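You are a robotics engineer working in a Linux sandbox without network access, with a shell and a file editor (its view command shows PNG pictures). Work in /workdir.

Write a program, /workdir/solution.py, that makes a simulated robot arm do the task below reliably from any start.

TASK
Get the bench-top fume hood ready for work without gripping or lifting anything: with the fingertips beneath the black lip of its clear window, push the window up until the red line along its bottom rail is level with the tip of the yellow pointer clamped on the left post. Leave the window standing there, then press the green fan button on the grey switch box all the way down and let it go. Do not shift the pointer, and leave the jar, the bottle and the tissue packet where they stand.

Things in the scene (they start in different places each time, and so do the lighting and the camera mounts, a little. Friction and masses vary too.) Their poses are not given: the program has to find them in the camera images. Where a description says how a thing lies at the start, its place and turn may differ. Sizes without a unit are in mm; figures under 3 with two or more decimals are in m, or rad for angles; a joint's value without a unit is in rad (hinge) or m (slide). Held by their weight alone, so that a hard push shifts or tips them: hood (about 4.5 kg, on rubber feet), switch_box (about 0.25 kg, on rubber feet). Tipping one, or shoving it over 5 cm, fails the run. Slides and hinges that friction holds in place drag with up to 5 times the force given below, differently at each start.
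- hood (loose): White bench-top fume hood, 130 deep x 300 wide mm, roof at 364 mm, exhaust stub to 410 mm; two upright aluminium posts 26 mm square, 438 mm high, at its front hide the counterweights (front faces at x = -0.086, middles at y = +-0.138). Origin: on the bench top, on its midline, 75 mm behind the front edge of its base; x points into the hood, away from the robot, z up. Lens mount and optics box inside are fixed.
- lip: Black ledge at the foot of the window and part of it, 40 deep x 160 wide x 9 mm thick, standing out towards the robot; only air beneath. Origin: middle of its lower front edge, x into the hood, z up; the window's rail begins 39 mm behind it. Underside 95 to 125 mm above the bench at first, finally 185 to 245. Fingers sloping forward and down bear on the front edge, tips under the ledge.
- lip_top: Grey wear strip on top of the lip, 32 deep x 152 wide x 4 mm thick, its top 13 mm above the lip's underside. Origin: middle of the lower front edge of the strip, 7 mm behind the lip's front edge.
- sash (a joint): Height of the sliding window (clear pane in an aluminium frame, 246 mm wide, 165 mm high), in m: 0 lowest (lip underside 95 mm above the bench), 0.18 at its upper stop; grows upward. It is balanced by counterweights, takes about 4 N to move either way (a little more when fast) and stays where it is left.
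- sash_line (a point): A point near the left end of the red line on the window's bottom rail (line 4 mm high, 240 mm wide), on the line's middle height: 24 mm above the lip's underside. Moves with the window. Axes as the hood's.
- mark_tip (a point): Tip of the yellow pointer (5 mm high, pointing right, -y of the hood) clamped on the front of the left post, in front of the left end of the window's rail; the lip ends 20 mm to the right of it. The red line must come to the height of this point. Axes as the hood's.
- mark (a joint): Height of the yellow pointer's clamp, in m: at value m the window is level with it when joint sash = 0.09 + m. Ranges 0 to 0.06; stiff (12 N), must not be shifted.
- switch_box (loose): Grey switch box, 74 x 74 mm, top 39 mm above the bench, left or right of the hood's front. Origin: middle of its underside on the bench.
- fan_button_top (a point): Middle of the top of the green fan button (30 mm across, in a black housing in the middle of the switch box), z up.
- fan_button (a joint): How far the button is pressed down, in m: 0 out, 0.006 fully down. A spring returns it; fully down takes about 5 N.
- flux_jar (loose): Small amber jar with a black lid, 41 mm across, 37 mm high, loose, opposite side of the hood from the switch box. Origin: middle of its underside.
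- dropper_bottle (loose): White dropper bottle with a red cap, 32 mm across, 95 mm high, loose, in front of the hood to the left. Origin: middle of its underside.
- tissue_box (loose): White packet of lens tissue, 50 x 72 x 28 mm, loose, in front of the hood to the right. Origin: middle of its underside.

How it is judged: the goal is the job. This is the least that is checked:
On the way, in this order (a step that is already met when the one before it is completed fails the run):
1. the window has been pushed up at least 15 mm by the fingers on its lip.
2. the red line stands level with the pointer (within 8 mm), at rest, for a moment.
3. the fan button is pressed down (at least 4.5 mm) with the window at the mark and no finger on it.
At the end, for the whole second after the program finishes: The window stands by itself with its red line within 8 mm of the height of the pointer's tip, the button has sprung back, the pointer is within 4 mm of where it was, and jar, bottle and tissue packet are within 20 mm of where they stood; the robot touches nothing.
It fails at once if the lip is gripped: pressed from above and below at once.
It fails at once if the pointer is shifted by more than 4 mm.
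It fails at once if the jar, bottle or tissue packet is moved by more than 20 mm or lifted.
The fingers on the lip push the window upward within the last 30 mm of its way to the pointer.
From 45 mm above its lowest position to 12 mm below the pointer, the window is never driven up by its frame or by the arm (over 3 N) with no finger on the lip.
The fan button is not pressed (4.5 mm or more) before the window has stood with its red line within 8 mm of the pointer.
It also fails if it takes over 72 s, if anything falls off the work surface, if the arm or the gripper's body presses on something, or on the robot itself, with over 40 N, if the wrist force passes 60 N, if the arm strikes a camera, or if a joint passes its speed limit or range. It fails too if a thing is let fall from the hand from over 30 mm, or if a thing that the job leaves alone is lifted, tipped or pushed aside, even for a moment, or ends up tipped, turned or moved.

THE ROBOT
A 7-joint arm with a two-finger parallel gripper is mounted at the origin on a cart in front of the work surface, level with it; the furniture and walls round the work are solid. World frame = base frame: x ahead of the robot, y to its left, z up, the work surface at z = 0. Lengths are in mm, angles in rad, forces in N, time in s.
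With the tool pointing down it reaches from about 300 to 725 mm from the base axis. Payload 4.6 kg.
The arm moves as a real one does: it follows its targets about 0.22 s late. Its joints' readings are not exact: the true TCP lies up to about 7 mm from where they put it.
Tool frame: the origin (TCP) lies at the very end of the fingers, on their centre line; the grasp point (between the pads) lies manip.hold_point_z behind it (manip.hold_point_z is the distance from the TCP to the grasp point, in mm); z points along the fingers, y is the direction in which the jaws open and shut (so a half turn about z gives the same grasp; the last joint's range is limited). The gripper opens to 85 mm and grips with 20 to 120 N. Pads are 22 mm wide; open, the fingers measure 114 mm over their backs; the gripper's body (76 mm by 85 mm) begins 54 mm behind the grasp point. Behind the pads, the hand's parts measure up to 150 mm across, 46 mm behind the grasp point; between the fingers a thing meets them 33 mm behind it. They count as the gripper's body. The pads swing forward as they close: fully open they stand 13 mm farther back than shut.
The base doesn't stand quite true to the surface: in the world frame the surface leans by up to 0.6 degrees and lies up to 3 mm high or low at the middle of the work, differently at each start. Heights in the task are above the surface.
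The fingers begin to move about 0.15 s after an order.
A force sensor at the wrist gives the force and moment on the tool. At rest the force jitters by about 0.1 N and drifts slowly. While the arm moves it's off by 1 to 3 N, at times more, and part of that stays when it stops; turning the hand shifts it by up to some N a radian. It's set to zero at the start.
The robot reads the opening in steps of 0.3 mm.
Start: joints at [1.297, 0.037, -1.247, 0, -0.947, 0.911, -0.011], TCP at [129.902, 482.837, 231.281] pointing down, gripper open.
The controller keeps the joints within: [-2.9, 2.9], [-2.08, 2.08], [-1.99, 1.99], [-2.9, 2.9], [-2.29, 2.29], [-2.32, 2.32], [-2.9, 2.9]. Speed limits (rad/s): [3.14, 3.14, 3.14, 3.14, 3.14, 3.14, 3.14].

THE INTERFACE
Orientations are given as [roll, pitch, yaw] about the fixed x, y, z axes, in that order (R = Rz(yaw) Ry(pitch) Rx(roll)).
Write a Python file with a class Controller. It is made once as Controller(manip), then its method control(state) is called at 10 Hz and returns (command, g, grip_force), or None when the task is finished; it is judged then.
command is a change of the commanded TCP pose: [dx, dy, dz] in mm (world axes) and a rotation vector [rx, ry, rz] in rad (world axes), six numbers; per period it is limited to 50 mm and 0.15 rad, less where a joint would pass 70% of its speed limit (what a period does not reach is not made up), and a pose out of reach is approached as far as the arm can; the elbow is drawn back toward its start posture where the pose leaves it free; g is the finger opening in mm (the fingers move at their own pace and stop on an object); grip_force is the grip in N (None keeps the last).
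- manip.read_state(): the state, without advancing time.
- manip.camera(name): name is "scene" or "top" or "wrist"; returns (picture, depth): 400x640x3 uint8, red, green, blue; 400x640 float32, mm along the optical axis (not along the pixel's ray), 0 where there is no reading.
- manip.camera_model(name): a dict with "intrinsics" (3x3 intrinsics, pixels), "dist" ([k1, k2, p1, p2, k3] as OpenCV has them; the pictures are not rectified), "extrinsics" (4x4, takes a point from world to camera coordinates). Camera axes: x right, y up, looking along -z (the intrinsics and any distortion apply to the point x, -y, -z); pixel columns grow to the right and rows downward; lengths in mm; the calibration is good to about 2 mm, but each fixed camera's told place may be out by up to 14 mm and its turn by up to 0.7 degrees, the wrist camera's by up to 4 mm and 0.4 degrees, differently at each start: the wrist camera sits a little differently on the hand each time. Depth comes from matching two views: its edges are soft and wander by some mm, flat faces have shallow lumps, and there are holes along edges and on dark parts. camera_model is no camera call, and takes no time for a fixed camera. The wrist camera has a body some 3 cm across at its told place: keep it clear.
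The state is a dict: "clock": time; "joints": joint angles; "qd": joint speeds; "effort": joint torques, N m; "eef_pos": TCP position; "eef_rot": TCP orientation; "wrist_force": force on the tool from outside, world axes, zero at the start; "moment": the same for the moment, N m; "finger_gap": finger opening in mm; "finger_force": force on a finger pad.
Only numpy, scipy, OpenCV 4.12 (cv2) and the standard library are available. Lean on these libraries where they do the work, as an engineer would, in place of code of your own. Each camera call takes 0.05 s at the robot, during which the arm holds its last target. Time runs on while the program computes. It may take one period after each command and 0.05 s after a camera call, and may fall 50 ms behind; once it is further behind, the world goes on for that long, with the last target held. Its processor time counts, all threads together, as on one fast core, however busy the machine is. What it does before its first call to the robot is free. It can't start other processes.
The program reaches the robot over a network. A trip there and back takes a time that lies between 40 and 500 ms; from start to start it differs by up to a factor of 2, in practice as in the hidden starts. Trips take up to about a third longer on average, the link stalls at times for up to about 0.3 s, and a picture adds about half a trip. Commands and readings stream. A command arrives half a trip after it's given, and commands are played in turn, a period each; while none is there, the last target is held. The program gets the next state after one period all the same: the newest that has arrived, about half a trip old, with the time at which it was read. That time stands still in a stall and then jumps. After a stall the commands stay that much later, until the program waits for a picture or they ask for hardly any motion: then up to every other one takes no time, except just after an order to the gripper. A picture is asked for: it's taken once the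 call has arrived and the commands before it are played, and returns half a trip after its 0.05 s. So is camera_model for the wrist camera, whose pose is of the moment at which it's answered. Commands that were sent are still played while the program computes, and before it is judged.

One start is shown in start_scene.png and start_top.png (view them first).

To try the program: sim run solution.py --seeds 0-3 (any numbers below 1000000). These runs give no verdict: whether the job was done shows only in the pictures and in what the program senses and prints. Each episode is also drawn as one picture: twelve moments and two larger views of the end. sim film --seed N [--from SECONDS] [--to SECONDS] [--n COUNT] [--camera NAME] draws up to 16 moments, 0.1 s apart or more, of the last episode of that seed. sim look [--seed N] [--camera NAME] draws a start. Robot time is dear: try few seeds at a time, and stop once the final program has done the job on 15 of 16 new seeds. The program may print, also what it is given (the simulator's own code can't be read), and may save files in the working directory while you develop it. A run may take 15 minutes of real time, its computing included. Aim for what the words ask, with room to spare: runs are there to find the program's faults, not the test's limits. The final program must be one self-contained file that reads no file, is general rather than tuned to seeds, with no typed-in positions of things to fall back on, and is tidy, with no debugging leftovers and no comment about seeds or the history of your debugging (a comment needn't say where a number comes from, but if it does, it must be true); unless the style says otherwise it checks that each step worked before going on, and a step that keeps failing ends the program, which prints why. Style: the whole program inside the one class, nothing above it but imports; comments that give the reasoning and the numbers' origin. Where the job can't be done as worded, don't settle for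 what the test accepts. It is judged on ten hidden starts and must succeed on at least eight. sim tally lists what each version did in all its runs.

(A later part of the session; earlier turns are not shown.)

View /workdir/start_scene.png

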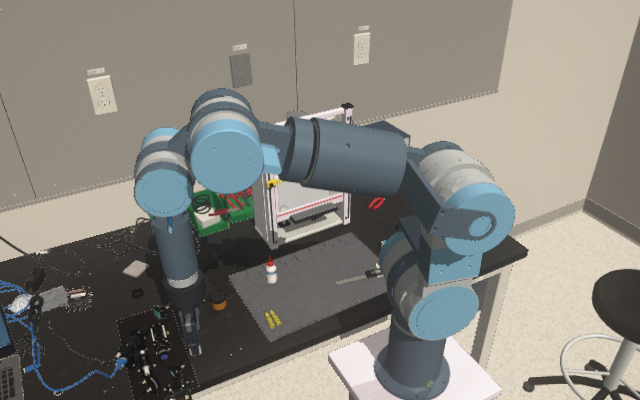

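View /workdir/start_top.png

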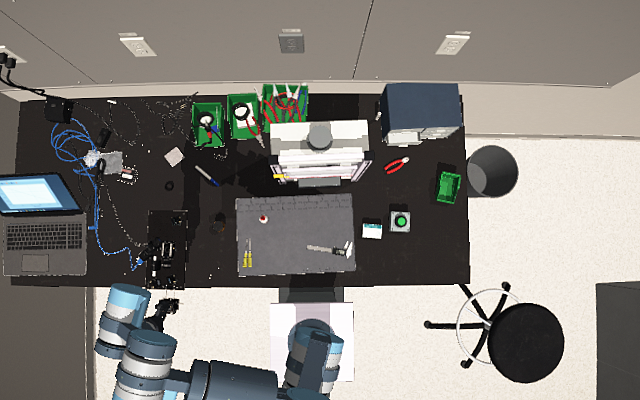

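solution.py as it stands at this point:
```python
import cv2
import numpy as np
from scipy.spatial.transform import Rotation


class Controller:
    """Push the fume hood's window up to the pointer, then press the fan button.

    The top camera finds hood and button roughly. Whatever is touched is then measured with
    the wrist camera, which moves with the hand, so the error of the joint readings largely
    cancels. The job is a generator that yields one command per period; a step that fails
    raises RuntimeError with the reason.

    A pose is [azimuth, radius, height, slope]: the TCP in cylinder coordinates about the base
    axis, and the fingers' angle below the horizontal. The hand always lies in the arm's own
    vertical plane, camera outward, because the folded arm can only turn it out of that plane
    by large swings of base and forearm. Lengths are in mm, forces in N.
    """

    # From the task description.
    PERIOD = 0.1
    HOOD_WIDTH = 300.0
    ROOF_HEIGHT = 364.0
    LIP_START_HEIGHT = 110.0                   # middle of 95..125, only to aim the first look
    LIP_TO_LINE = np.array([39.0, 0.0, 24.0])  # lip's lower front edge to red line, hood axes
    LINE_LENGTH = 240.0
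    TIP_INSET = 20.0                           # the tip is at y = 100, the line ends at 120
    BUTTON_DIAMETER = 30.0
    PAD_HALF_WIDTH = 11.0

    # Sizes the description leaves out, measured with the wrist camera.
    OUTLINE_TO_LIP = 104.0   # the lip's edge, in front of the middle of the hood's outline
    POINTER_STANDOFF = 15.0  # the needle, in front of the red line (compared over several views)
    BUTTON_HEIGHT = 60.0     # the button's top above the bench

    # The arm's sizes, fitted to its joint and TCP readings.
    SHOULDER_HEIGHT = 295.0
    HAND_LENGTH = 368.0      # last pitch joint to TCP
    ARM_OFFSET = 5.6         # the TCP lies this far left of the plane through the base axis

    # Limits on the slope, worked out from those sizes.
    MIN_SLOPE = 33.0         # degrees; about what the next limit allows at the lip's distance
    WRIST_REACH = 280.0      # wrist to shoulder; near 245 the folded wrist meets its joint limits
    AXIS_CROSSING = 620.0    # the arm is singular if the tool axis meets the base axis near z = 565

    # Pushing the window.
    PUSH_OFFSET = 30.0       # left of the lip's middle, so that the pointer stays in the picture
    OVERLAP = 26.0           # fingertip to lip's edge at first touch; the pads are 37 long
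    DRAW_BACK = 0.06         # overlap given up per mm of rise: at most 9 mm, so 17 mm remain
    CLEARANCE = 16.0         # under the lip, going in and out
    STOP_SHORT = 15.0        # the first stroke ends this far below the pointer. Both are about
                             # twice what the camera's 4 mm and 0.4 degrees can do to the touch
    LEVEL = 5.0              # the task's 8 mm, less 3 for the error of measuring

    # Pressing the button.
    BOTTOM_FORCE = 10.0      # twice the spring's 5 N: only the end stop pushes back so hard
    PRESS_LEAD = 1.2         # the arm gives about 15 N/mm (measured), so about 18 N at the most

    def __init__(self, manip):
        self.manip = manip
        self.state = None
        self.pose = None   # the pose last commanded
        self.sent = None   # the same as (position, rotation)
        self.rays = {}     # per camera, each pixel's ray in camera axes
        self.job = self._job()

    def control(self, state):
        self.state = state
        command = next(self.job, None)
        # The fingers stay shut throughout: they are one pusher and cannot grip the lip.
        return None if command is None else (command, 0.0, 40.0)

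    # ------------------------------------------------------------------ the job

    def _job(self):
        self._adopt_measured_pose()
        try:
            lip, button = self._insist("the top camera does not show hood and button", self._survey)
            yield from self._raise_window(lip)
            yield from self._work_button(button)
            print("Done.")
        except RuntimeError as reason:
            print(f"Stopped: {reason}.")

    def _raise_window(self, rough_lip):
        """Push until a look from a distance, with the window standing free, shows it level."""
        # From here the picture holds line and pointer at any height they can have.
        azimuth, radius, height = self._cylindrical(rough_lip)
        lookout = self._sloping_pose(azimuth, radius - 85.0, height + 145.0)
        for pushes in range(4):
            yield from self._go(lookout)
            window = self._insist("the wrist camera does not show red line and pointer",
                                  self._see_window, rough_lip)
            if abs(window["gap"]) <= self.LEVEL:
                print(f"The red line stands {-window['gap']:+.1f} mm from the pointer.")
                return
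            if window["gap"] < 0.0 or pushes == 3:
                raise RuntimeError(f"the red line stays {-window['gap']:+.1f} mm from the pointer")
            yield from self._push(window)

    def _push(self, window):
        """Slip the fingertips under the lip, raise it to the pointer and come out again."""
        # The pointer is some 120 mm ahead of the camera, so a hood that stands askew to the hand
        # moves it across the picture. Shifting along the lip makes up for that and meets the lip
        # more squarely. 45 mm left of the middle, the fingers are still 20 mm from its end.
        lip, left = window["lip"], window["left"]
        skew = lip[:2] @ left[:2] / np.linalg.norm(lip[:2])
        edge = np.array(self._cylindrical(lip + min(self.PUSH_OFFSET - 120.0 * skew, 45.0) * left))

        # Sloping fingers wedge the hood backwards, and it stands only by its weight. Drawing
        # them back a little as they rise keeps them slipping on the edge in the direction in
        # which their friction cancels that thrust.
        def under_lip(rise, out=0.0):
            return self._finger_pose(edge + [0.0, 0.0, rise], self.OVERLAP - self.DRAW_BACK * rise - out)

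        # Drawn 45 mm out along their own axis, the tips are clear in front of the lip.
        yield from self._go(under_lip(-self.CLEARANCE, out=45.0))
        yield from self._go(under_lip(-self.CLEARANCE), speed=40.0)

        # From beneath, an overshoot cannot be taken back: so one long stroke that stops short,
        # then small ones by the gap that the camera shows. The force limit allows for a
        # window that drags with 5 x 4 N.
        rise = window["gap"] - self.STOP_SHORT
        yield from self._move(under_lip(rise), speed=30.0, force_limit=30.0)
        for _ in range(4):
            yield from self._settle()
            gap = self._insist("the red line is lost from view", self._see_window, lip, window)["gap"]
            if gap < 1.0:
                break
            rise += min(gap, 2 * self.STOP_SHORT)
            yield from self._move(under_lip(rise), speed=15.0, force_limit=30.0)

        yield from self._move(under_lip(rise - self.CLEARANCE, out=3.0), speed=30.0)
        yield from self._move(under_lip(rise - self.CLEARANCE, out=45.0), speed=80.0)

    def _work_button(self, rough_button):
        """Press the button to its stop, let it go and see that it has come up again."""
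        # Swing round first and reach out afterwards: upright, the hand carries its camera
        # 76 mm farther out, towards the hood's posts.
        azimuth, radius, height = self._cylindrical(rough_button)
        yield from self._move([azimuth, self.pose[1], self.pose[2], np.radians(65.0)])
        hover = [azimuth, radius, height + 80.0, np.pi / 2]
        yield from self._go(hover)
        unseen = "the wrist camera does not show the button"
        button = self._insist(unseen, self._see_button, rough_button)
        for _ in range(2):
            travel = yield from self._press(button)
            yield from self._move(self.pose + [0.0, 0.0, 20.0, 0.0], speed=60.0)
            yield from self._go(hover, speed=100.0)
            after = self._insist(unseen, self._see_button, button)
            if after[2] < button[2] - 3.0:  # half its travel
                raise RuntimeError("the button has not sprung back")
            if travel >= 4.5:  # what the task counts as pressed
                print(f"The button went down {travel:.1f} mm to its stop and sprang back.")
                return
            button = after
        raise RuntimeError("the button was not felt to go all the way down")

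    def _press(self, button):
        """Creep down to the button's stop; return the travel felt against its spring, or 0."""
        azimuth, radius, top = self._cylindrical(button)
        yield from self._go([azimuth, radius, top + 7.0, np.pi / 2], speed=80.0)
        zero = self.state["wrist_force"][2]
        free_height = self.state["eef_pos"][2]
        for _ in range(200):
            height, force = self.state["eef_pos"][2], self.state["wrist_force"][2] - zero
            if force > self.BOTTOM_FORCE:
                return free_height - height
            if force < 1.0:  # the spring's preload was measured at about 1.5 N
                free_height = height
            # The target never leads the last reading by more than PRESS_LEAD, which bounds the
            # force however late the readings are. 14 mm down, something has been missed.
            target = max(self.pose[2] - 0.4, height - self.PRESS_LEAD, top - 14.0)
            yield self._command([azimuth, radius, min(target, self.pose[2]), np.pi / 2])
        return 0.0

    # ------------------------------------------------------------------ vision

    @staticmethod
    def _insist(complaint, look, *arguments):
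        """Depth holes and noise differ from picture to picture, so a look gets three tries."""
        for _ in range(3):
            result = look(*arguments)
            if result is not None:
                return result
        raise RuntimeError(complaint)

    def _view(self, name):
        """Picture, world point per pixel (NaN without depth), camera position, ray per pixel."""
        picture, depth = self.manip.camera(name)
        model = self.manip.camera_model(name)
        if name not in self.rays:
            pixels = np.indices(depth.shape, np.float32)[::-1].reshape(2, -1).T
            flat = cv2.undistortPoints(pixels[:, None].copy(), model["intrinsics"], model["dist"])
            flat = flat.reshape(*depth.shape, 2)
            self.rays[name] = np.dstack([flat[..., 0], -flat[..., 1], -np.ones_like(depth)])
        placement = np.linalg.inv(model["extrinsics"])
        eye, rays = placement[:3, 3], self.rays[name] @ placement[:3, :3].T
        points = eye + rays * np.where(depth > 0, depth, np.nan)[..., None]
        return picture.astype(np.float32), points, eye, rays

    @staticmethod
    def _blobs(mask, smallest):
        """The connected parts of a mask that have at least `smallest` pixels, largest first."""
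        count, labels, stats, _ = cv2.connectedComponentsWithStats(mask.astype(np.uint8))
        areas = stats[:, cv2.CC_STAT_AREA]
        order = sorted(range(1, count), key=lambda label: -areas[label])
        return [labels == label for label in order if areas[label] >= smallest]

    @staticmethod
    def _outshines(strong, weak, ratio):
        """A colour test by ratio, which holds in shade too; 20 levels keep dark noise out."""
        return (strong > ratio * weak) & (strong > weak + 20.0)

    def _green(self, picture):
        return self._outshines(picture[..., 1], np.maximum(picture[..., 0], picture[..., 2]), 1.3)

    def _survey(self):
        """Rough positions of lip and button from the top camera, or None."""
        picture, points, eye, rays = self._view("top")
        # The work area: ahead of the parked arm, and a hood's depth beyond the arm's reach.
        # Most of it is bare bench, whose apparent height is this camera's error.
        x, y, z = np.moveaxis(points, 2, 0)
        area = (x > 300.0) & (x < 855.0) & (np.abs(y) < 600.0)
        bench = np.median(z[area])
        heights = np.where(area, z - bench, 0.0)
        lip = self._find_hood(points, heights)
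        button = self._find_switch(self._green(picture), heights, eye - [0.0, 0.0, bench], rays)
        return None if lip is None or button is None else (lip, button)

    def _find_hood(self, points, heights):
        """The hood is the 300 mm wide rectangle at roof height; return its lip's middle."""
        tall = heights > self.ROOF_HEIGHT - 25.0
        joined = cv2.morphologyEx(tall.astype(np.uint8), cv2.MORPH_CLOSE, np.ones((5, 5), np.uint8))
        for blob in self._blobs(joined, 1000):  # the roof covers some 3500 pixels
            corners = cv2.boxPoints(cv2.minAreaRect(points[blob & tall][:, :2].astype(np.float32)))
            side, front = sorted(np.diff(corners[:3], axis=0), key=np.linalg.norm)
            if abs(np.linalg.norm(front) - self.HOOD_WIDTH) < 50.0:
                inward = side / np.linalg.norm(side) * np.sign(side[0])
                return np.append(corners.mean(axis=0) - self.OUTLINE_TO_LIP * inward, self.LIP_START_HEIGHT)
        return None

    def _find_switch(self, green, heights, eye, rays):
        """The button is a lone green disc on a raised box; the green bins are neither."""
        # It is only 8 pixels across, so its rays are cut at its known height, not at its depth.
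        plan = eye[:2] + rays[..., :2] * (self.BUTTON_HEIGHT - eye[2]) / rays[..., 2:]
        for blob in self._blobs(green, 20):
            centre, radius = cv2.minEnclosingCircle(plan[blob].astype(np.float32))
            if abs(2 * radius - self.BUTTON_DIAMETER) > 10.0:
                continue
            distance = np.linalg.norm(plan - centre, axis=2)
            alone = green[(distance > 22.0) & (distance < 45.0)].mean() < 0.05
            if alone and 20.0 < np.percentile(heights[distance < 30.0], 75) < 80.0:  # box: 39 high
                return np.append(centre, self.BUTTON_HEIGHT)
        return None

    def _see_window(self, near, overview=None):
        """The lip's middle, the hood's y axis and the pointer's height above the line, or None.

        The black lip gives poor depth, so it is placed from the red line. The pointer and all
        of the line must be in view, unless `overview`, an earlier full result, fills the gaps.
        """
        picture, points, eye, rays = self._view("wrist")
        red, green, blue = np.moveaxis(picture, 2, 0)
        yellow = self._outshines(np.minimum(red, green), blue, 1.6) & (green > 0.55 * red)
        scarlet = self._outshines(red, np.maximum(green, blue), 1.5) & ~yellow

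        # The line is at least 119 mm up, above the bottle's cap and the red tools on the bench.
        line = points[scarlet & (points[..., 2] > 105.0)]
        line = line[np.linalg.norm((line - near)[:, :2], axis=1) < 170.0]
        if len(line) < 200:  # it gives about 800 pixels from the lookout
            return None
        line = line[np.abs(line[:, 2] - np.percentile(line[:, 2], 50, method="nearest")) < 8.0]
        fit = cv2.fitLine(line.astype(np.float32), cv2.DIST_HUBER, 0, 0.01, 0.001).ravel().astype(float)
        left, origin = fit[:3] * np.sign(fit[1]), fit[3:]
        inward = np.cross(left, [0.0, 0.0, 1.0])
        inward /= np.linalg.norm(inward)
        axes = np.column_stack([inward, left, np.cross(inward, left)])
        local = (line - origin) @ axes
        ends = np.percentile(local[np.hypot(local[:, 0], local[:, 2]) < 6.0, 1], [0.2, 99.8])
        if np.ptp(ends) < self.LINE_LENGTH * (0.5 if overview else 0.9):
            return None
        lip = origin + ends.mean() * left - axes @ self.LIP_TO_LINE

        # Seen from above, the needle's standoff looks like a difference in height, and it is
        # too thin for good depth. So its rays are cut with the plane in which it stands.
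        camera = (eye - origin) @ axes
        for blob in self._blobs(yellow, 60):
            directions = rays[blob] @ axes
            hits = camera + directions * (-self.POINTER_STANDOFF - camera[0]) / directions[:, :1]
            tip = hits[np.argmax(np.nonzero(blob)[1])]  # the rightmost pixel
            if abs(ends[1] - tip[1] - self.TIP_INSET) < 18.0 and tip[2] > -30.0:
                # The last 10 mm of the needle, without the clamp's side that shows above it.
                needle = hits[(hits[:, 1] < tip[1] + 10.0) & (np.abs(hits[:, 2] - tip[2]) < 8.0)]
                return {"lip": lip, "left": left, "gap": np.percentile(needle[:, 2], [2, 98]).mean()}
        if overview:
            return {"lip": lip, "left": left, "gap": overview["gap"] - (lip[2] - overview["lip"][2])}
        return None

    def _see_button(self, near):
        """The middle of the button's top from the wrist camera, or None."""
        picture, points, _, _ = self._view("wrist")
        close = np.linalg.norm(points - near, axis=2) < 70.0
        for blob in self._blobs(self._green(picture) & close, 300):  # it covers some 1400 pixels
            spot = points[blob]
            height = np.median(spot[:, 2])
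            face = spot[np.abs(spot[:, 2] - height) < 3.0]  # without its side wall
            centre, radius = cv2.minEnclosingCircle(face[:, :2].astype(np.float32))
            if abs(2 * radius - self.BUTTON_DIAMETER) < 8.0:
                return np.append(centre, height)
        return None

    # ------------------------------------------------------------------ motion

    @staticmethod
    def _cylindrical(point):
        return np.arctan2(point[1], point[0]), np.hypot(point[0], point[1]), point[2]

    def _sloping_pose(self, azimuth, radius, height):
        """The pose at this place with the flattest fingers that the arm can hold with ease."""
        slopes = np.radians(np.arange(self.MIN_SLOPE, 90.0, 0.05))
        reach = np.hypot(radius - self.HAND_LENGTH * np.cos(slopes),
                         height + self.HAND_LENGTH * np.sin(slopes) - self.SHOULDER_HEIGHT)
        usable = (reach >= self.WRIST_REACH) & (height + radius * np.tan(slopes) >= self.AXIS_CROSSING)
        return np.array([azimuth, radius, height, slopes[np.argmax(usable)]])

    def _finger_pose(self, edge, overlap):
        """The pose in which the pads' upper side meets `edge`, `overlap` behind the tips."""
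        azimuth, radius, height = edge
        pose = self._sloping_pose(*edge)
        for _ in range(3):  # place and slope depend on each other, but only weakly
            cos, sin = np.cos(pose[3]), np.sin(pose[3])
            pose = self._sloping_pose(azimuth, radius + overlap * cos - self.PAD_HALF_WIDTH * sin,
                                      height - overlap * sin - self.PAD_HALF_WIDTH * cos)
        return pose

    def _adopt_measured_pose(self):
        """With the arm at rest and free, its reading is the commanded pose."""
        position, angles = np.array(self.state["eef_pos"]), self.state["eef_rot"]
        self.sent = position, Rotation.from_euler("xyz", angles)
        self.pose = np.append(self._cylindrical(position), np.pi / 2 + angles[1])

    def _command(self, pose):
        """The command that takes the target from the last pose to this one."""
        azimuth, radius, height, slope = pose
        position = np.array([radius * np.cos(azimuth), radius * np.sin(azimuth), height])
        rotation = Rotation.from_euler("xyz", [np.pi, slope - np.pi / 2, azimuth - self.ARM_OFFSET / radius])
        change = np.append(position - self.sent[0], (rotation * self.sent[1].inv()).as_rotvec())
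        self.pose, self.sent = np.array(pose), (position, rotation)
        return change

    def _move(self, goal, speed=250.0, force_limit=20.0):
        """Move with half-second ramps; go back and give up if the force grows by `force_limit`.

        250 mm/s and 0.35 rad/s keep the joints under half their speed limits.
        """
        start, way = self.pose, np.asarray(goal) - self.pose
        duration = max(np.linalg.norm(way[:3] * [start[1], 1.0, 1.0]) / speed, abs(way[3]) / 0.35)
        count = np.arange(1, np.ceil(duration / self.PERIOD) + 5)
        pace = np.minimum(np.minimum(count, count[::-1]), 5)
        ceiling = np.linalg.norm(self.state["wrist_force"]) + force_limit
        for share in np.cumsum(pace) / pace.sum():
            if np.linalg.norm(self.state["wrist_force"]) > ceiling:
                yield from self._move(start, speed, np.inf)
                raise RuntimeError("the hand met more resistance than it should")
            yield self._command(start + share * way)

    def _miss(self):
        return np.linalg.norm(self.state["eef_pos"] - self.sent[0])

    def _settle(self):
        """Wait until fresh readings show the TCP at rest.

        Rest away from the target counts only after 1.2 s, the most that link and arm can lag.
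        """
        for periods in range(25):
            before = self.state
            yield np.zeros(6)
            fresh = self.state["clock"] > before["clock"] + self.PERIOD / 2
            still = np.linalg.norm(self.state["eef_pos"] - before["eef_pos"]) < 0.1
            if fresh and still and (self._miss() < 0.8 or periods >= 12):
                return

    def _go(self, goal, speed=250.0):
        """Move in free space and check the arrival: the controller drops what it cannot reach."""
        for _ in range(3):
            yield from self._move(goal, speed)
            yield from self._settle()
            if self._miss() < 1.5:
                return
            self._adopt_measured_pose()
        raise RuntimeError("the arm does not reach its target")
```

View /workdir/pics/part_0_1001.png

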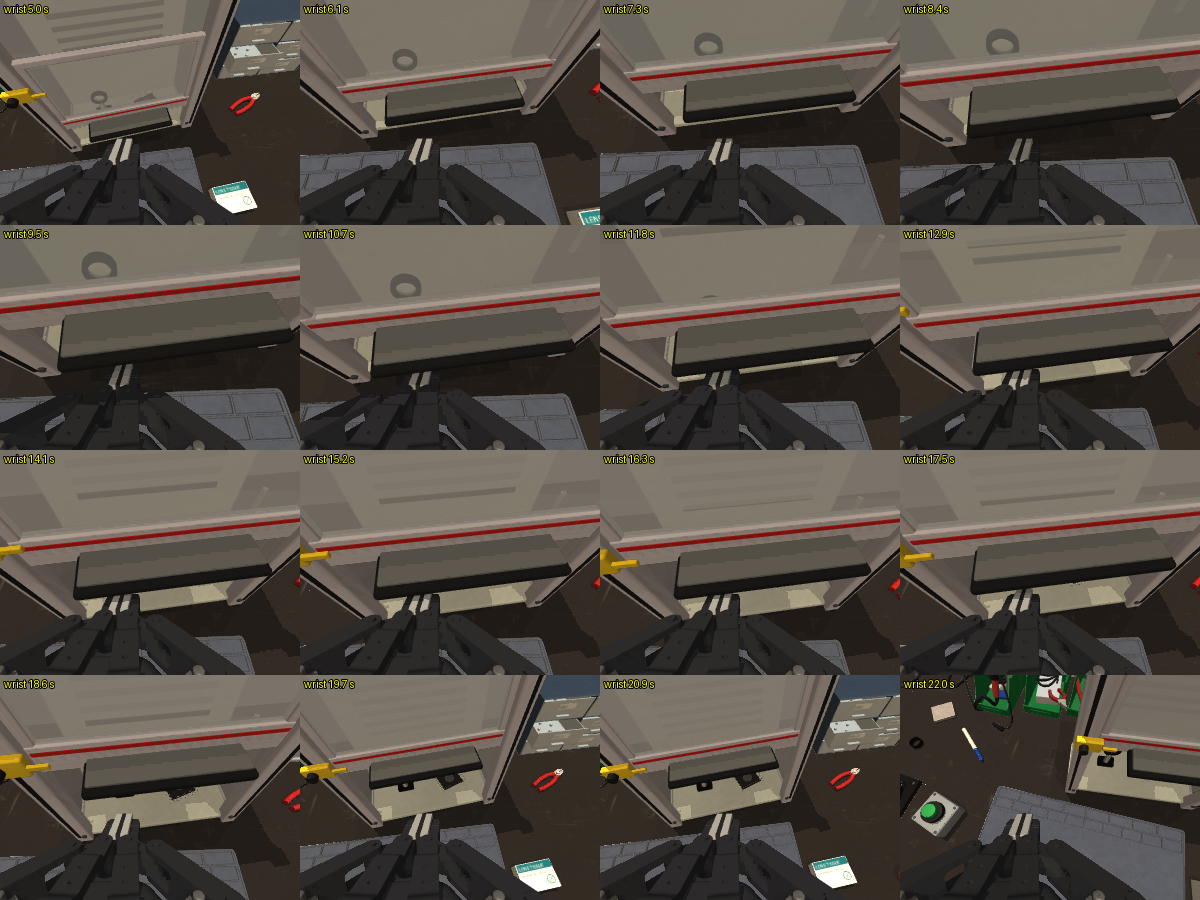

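```bash
cd /workdir; python3 - <<'E'
s=open('solution.py').read()
def rep(a,b,n=1):
    global s
    assert s.count(a)==n,a
    s=s.replace(a,b)
rep("""        hover = [azimuth, radius, height + 80.0, np.pi / 2]
""","""        # Hovering 25 mm short, about the top camera's error, the fingers cannot hide the button.
        hover = [azimuth, radius - 25.0, height + 80.0, np.pi / 2]
""")
rep("out=45.0","out=55.0",2)
rep("Drawn 45 mm out along their own axis, the tips are clear in front of the lip.","Drawn 55 mm out along their own axis, the tips are about 20 mm in front of the lip.")
rep("""    # Sizes the description leaves out, measured with the wrist camera.
    OUTLINE_TO_LIP = 104.0   # the lip's edge, in front of the middle of the hood's outline
""","""    # Sizes the description leaves out, worked out from wrist camera measurements.
    OUTLINE_TO_LIP = 104.0   # the hood's outline runs from x = -86 to 55, the lip's edge is at -119
""")
open('solution.py','w').write(s)
E
md5sum solution.py; sim run solution.py --seeds 2000-2007 | tee final1.txt
```

```text
d61183e97f03afbd55ecb3cf908187a8  solution.py
seed 2000: ran (37.8 s, 0.12 s of it while the program computed)
  peaks (forces smoothed over 0.04 s; joint_speed as a share of its limit): {'wrist_N': 15.15, 'joint_speed': 0.39}
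  printed:
    The red line stands +0.5 mm from the pointer.
    The button went down 6.5 mm to its stop and sprang back.
    Done.
seed 2001: ran (37.06 s, 0.07 s of it while the program computed)
  peaks (forces smoothed over 0.04 s; joint_speed as a share of its limit): {'wrist_N': 15.37, 'joint_speed': 0.39}
  printed:
    The red line stands -0.2 mm from the pointer.
    The button went down 6.4 mm to its stop and sprang back.
    Done.
seed 2002: ran (37.16 s, 0.08 s of it while the program computed)
  peaks (forces smoothed over 0.04 s; joint_speed as a share of its limit): {'wrist_N': 15.83, 'joint_speed': 0.41}
  printed:
    The red line stands +2.2 mm from the pointer.
    The button went down 6.2 mm to its stop and sprang back.
    Done.
seed 2003: ran (35.34 s, 0.12 s of it while the program computed)
  peaks (forces smoothed over 0.04 s; joint_speed as a share of its limit): {'wrist_N': 14.83, 'joint_speed': 0.41}
  printed:
    The red line stands -0.5 mm from the pointer.
    The button went down 6.3 mm to its stop and sprang back.
    Done.
seed 2004: ran (35.13 s, 0.05 s of it while the program computed)
  peaks (forces smoothed over 0.04 s; joint_speed as a share of its limit): {'wrist_N': 16.12, 'joint_speed': 0.39}
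  printed:
    The red line stands +1.4 mm from the pointer.
    The button went down 6.2 mm to its stop and sprang back.
    Done.
seed 2005: ran (39.68 s, 0.07 s of it while the program computed)
  peaks (forces smoothed over 0.04 s; joint_speed as a share of its limit): {'wrist_N': 15.09, 'joint_speed': 0.39}
  printed:
    The red line stands -0.4 mm from the pointer.
    The button went down 6.3 mm to its stop and sprang back.
    Done.
seed 2006: ran (38.88 s, 0.1 s of it while the program computed)
  peaks (forces smoothed over 0.04 s; joint_speed as a share of its limit): {'wrist_N': 15.91, 'joint_speed': 0.41}
  printed:
    The red line stands +1.0 mm from the pointer.
    The button went down 6.4 mm to its stop and sprang back.
    Done.
seed 2007: ran (38.46 s, 0.07 s of it while the program computed)
  peaks (forces smoothed over 0.04 s; joint_speed as a share of its limit): {'wrist_N': 14.93, 'joint_speed': 0.39}
  printed:
    The red line stands +0.1 mm from the pointer.
    The button went down 6.2 mm to its stop and sprang back.
    Done.
seed 2000 drawn, picture: /workdir/pics/film_26_2000.png
seed 2001 drawn, picture: /workdir/pics/film_26_2001.png
seed 2002 drawn, picture: /workdir/pics/film_26_2002.png
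seed 2003 drawn, picture: /workdir/pics/film_26_2003.png
seed 2004 drawn, picture: /workdir/pics/film_26_2004.png
seed 2005 drawn, picture: /workdir/pics/film_26_2005.png
seed 2006 drawn, picture: /workdir/pics/film_26_2006.png
seed 2007 drawn, picture: /workdir/pics/film_26_2007.png
8 run
```

```bash
cd /workdir; sim run solution.py --seeds 2008-2015 | tee final2.txt; sim tally
python3 - <<'E'
import cv2,numpy as np,re
fs=re.findall(r'picture: (\S+)',open('final1.txt').read()+open('final2.txt').read())
for n,part in enumerate((fs[:8],fs[8:])):
    T=[]
    for f in part:
        im=cv2.imread(f); a=im[0:225,0:300]; b=im[450:675,900:1200]
        T.append(np.hstack([cv2.resize(x[55:190,60:230],None,fx=2.8,fy=2.8,interpolation=cv2.INTER_CUBIC) for x in (a,b)]))
    cv2.imwrite(f'end{n}.png',np.vstack([np.hstack(T[i:i+2]) for i in range(0,8,2)]))
E
```

View /workdir/end0.png

View /workdir/end1.png

```text
seed 2008: ran (41.48 s, 0.1 s of it while the program computed)
  peaks (forces smoothed over 0.04 s; joint_speed as a share of its limit): {'wrist_N': 17.52, 'joint_speed': 0.41}
  printed:
    The red line stands +1.5 mm from the pointer.
    The button went down 6.4 mm to its stop and sprang back.
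    Done.
seed 2009: ran (38.0 s, 0.07 s of it while the program computed)
  peaks (forces smoothed over 0.04 s; joint_speed as a share of its limit): {'wrist_N': 16.04, 'joint_speed': 0.41}
  printed:
    The red line stands +1.9 mm from the pointer.
    The button went down 6.3 mm to its stop and sprang back.
    Done.
seed 2010: ran (37.21 s, 0.08 s of it while the program computed)
  peaks (forces smoothed over 0.04 s; joint_speed as a share of its limit): {'wrist_N': 14.25, 'joint_speed': 0.38}
  printed:
    The red line stands +1.2 mm from the pointer.
    The button went down 6.4 mm to its stop and sprang back.
    Done.
seed 2011: ran (35.83 s, 0.07 s of it while the program computed)
  peaks (forces smoothed over 0.04 s; joint_speed as a share of its limit): {'wrist_N': 14.34, 'joint_speed': 0.36}
  printed:
    The red line stands +1.4 mm from the pointer.
    The button went down 6.4 mm to its stop and sprang back.
    Done.
seed 2012: ran (39.18 s, 0.05 s of it while the program computed)
  peaks (forces smoothed over 0.04 s; joint_speed as a share of its limit): {'wrist_N': 15.93, 'joint_speed': 0.38}
  printed:
    The red line stands +1.6 mm from the pointer.
    The button went down 6.4 mm to its stop and sprang back.
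    Done.
seed 2013: ran (36.85 s, 0.05 s of it while the program computed)
  peaks (forces smoothed over 0.04 s; joint_speed as a share of its limit): {'wrist_N': 15.89, 'joint_speed': 0.37}
  printed:
    The red line stands -0.5 mm from the pointer.
    The button went down 6.3 mm to its stop and sprang back.
    Done.
seed 2014: ran (36.27 s, 0.12 s of it while the program computed)
  peaks (forces smoothed over 0.04 s; joint_speed as a share of its limit): {'wrist_N': 15.37, 'joint_speed': 0.41}
  printed:
    The red line stands +0.0 mm from the pointer.
    The button went down 6.4 mm to its stop and sprang back.
    Done.
seed 2015: ran (39.44 s, 0.07 s of it while the program computed)
  peaks (forces smoothed over 0.04 s; joint_speed as a share of its limit): {'wrist_N': 15.04, 'joint_speed': 0.41}
  printed:
    The red line stands -0.5 mm from the pointer.
    The button went down 6.0 mm to its stop and sprang back.
    Done.
seed 2008 drawn, picture: /workdir/pics/film_34_2008.png
seed 2009 drawn, picture: /workdir/pics/film_34_2009.png
seed 2010 drawn, picture: /workdir/pics/film_34_2010.png
seed 2011 drawn, picture: /workdir/pics/film_34_2011.png
seed 2012 drawn, picture: /workdir/pics/film_34_2012.png
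seed 2013 drawn, picture: /workdir/pics/film_34_2013.png
seed 2014 drawn, picture: /workdir/pics/film_34_2014.png
seed 2015 drawn, picture: /workdir/pics/film_34_2015.png
8 run
version 1, probe0.py: 2 runs, on seeds 0-1; peak wrist force 0 N, highest fall 0 mm, largest shift of a thing to be left alone 0 mm
version 2, probe1.py: 1 runs, on seeds 0; peak wrist force 0 N, highest fall 0 mm, largest shift of a thing to be left alone 0 mm
version 3, dev.py: 1 runs, on seeds 0; peak wrist force 8 N, highest fall 0 mm, largest shift of a thing to be left alone 0 mm
version 4, dev.py: 2 runs, on seeds 1-2; peak wrist force 20 N, highest fall 0 mm, largest shift of a thing to be left alone 0 mm
version 5, dev.py: 4 runs, on seeds 6-9; peak wrist force 17 N, highest fall 0 mm, largest shift of a thing to be left alone 0 mm
version 6, dev.py: 4 runs, on seeds 23,32,41,43; peak wrist force 16 N, highest fall 0 mm, largest shift of a thing to be left alone 0 mm
version 7, solution.py: 4 runs, on seeds 1000-1003; peak wrist force 18 N, highest fall 0 mm, largest shift of a thing to be left alone 0 mm
version 8, solution.py as it stands: 16 runs, on seeds 2000-2015; peak wrist force 18 N, highest fall 0 mm, largest shift of a thing to be left alone 0 mm
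```

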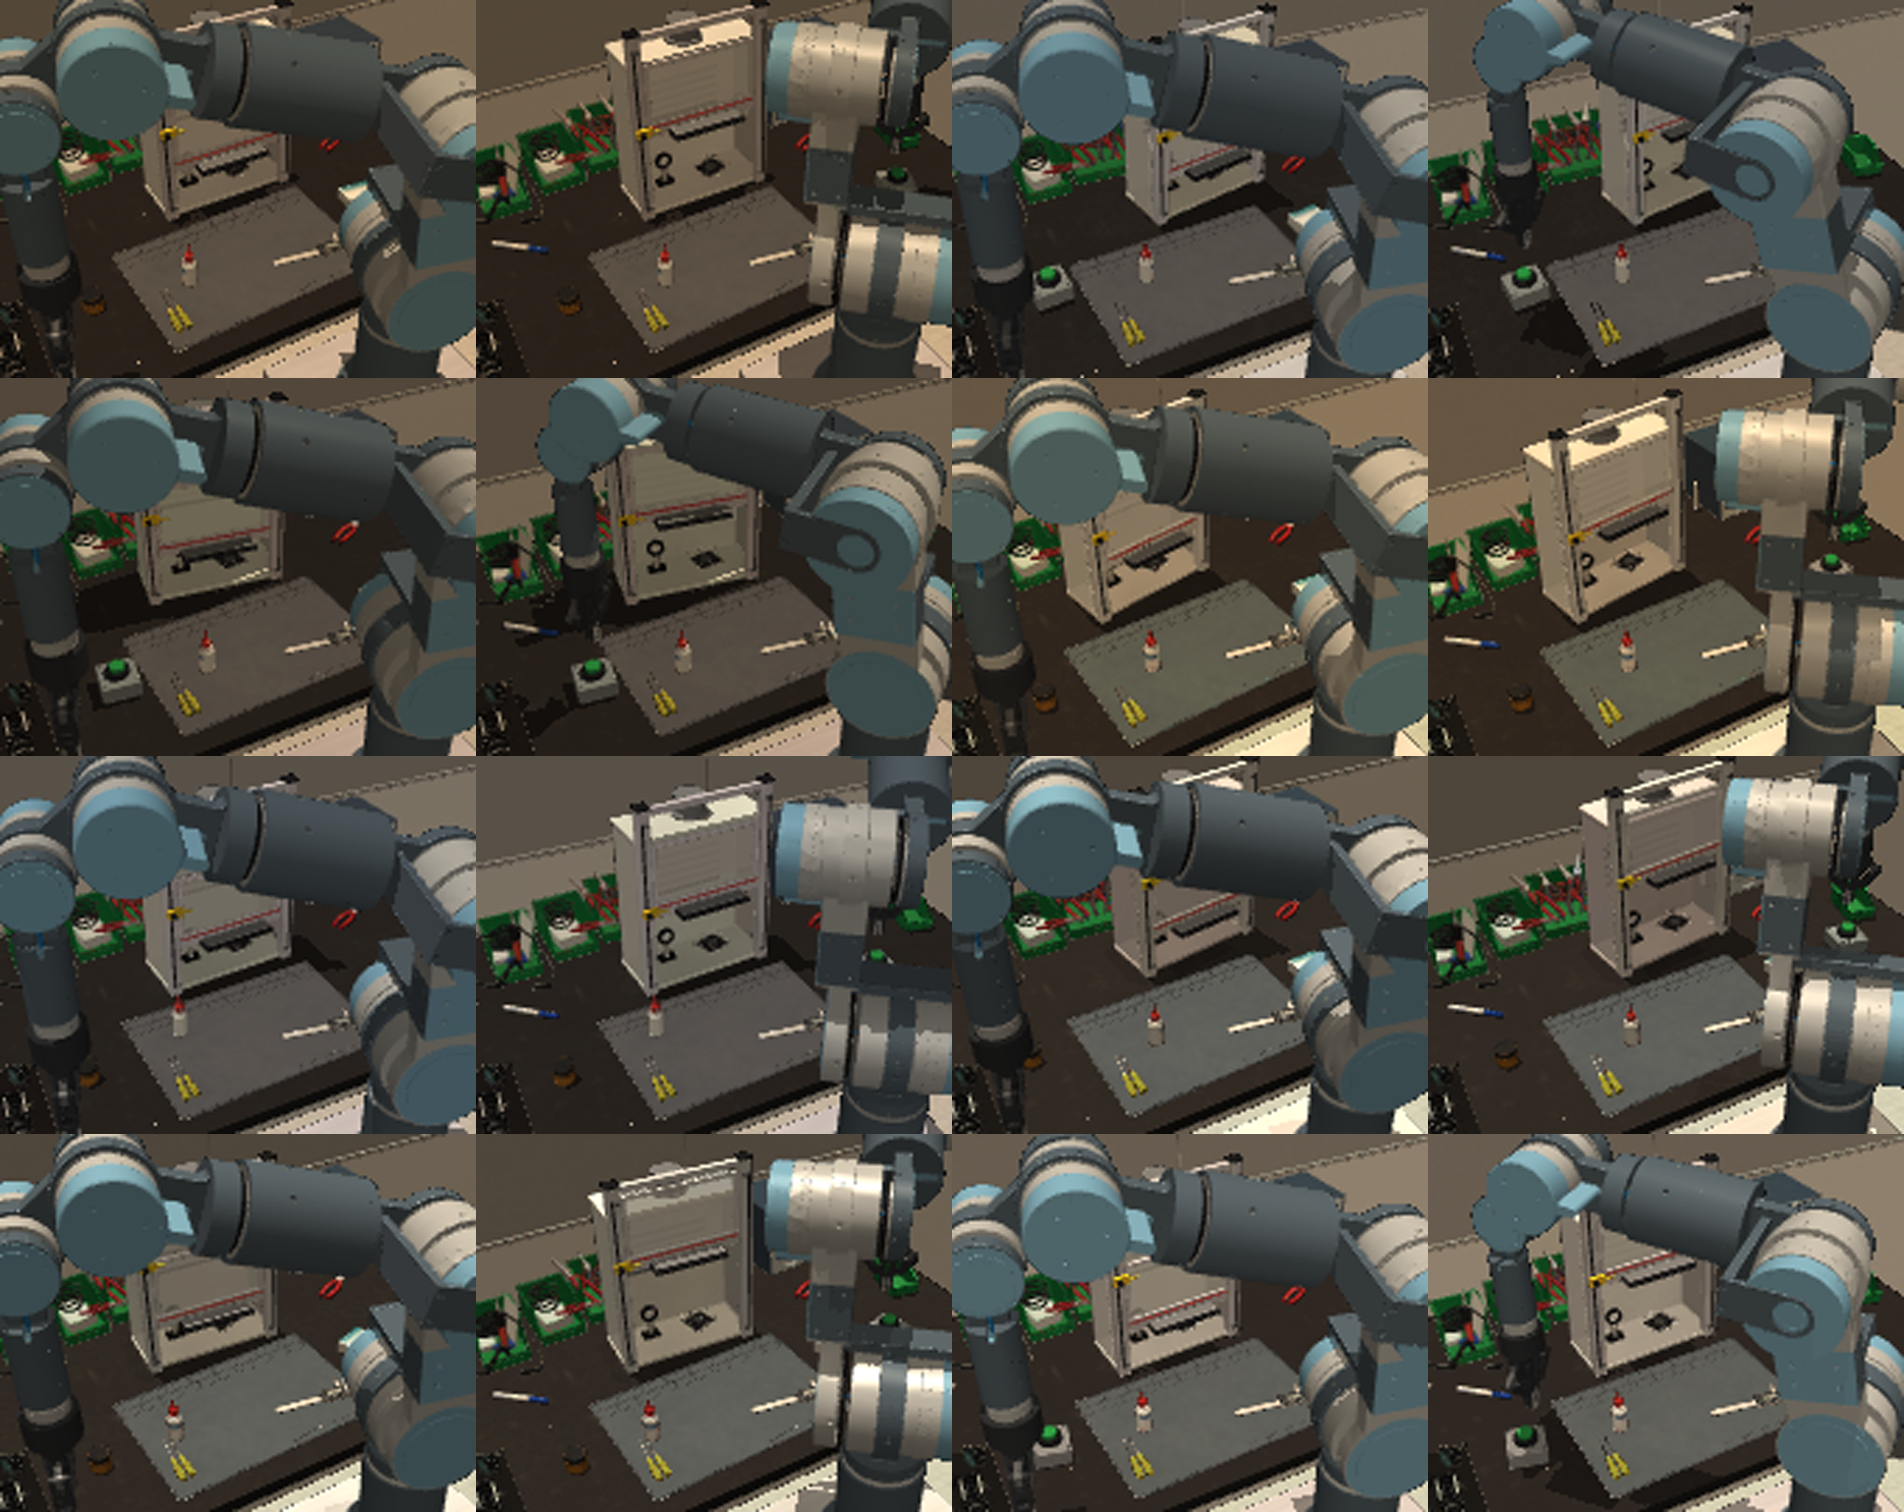

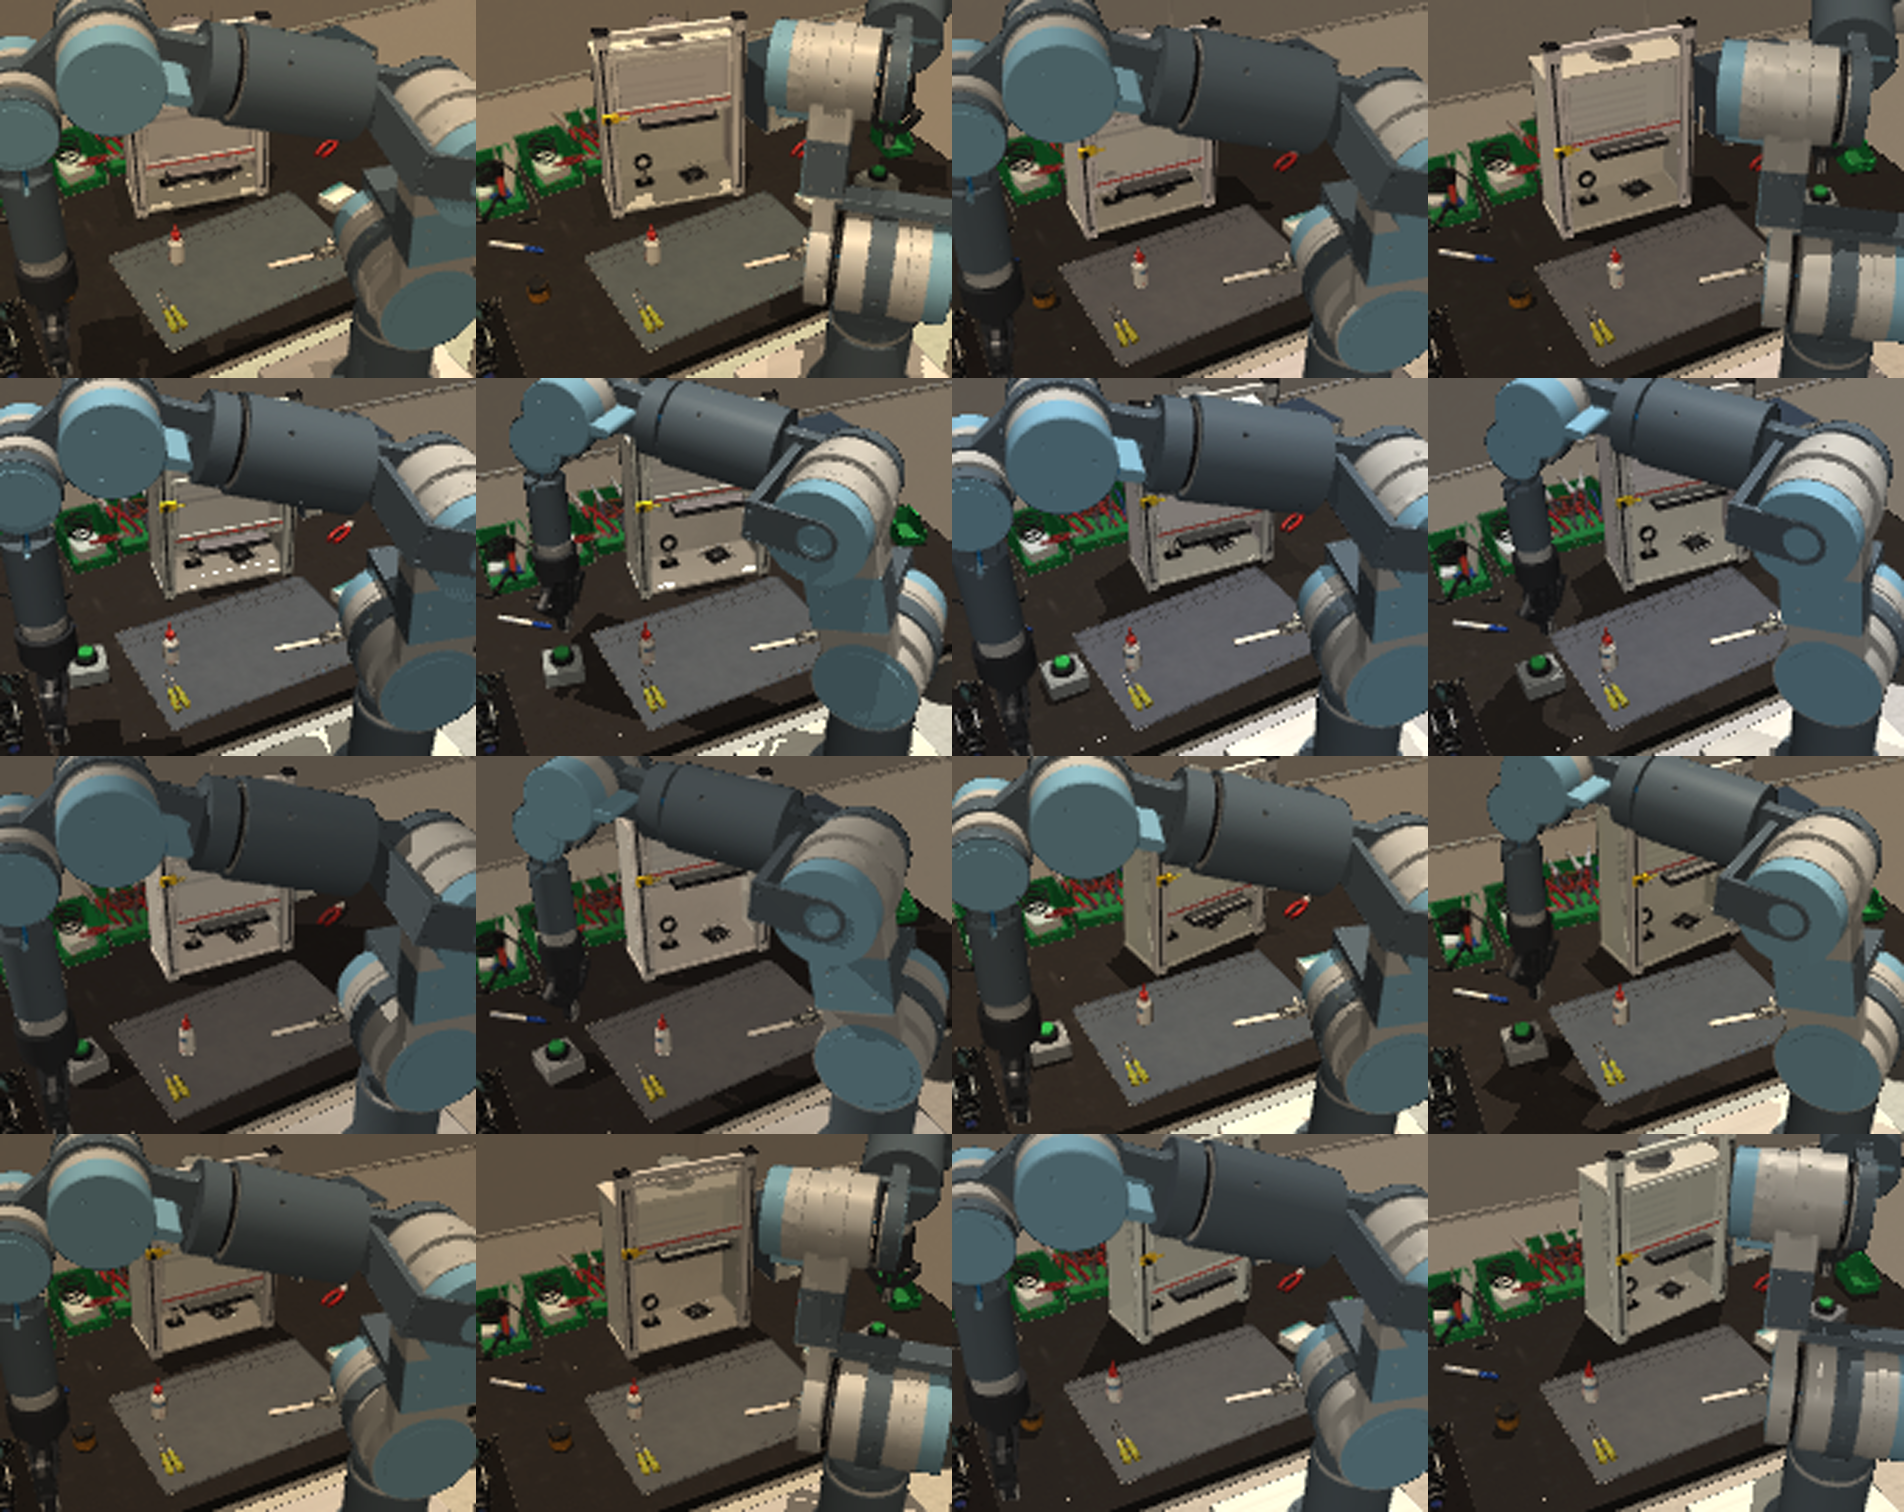

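```bash
cd /workdir; rm -rf a[0-9]*.py probe*.py base.txt wrap.txt dev.py audit.py off*.py show.py tri.py kin.py util.py v.png v2.png end?.png looks.txt stress.txt final?.txt data __pycache__; md5sum solution.py; ls
```

```text
d61183e97f03afbd55ecb3cf908187a8  solution.py
pics
solution.py
start_scene.png
start_top.png
```

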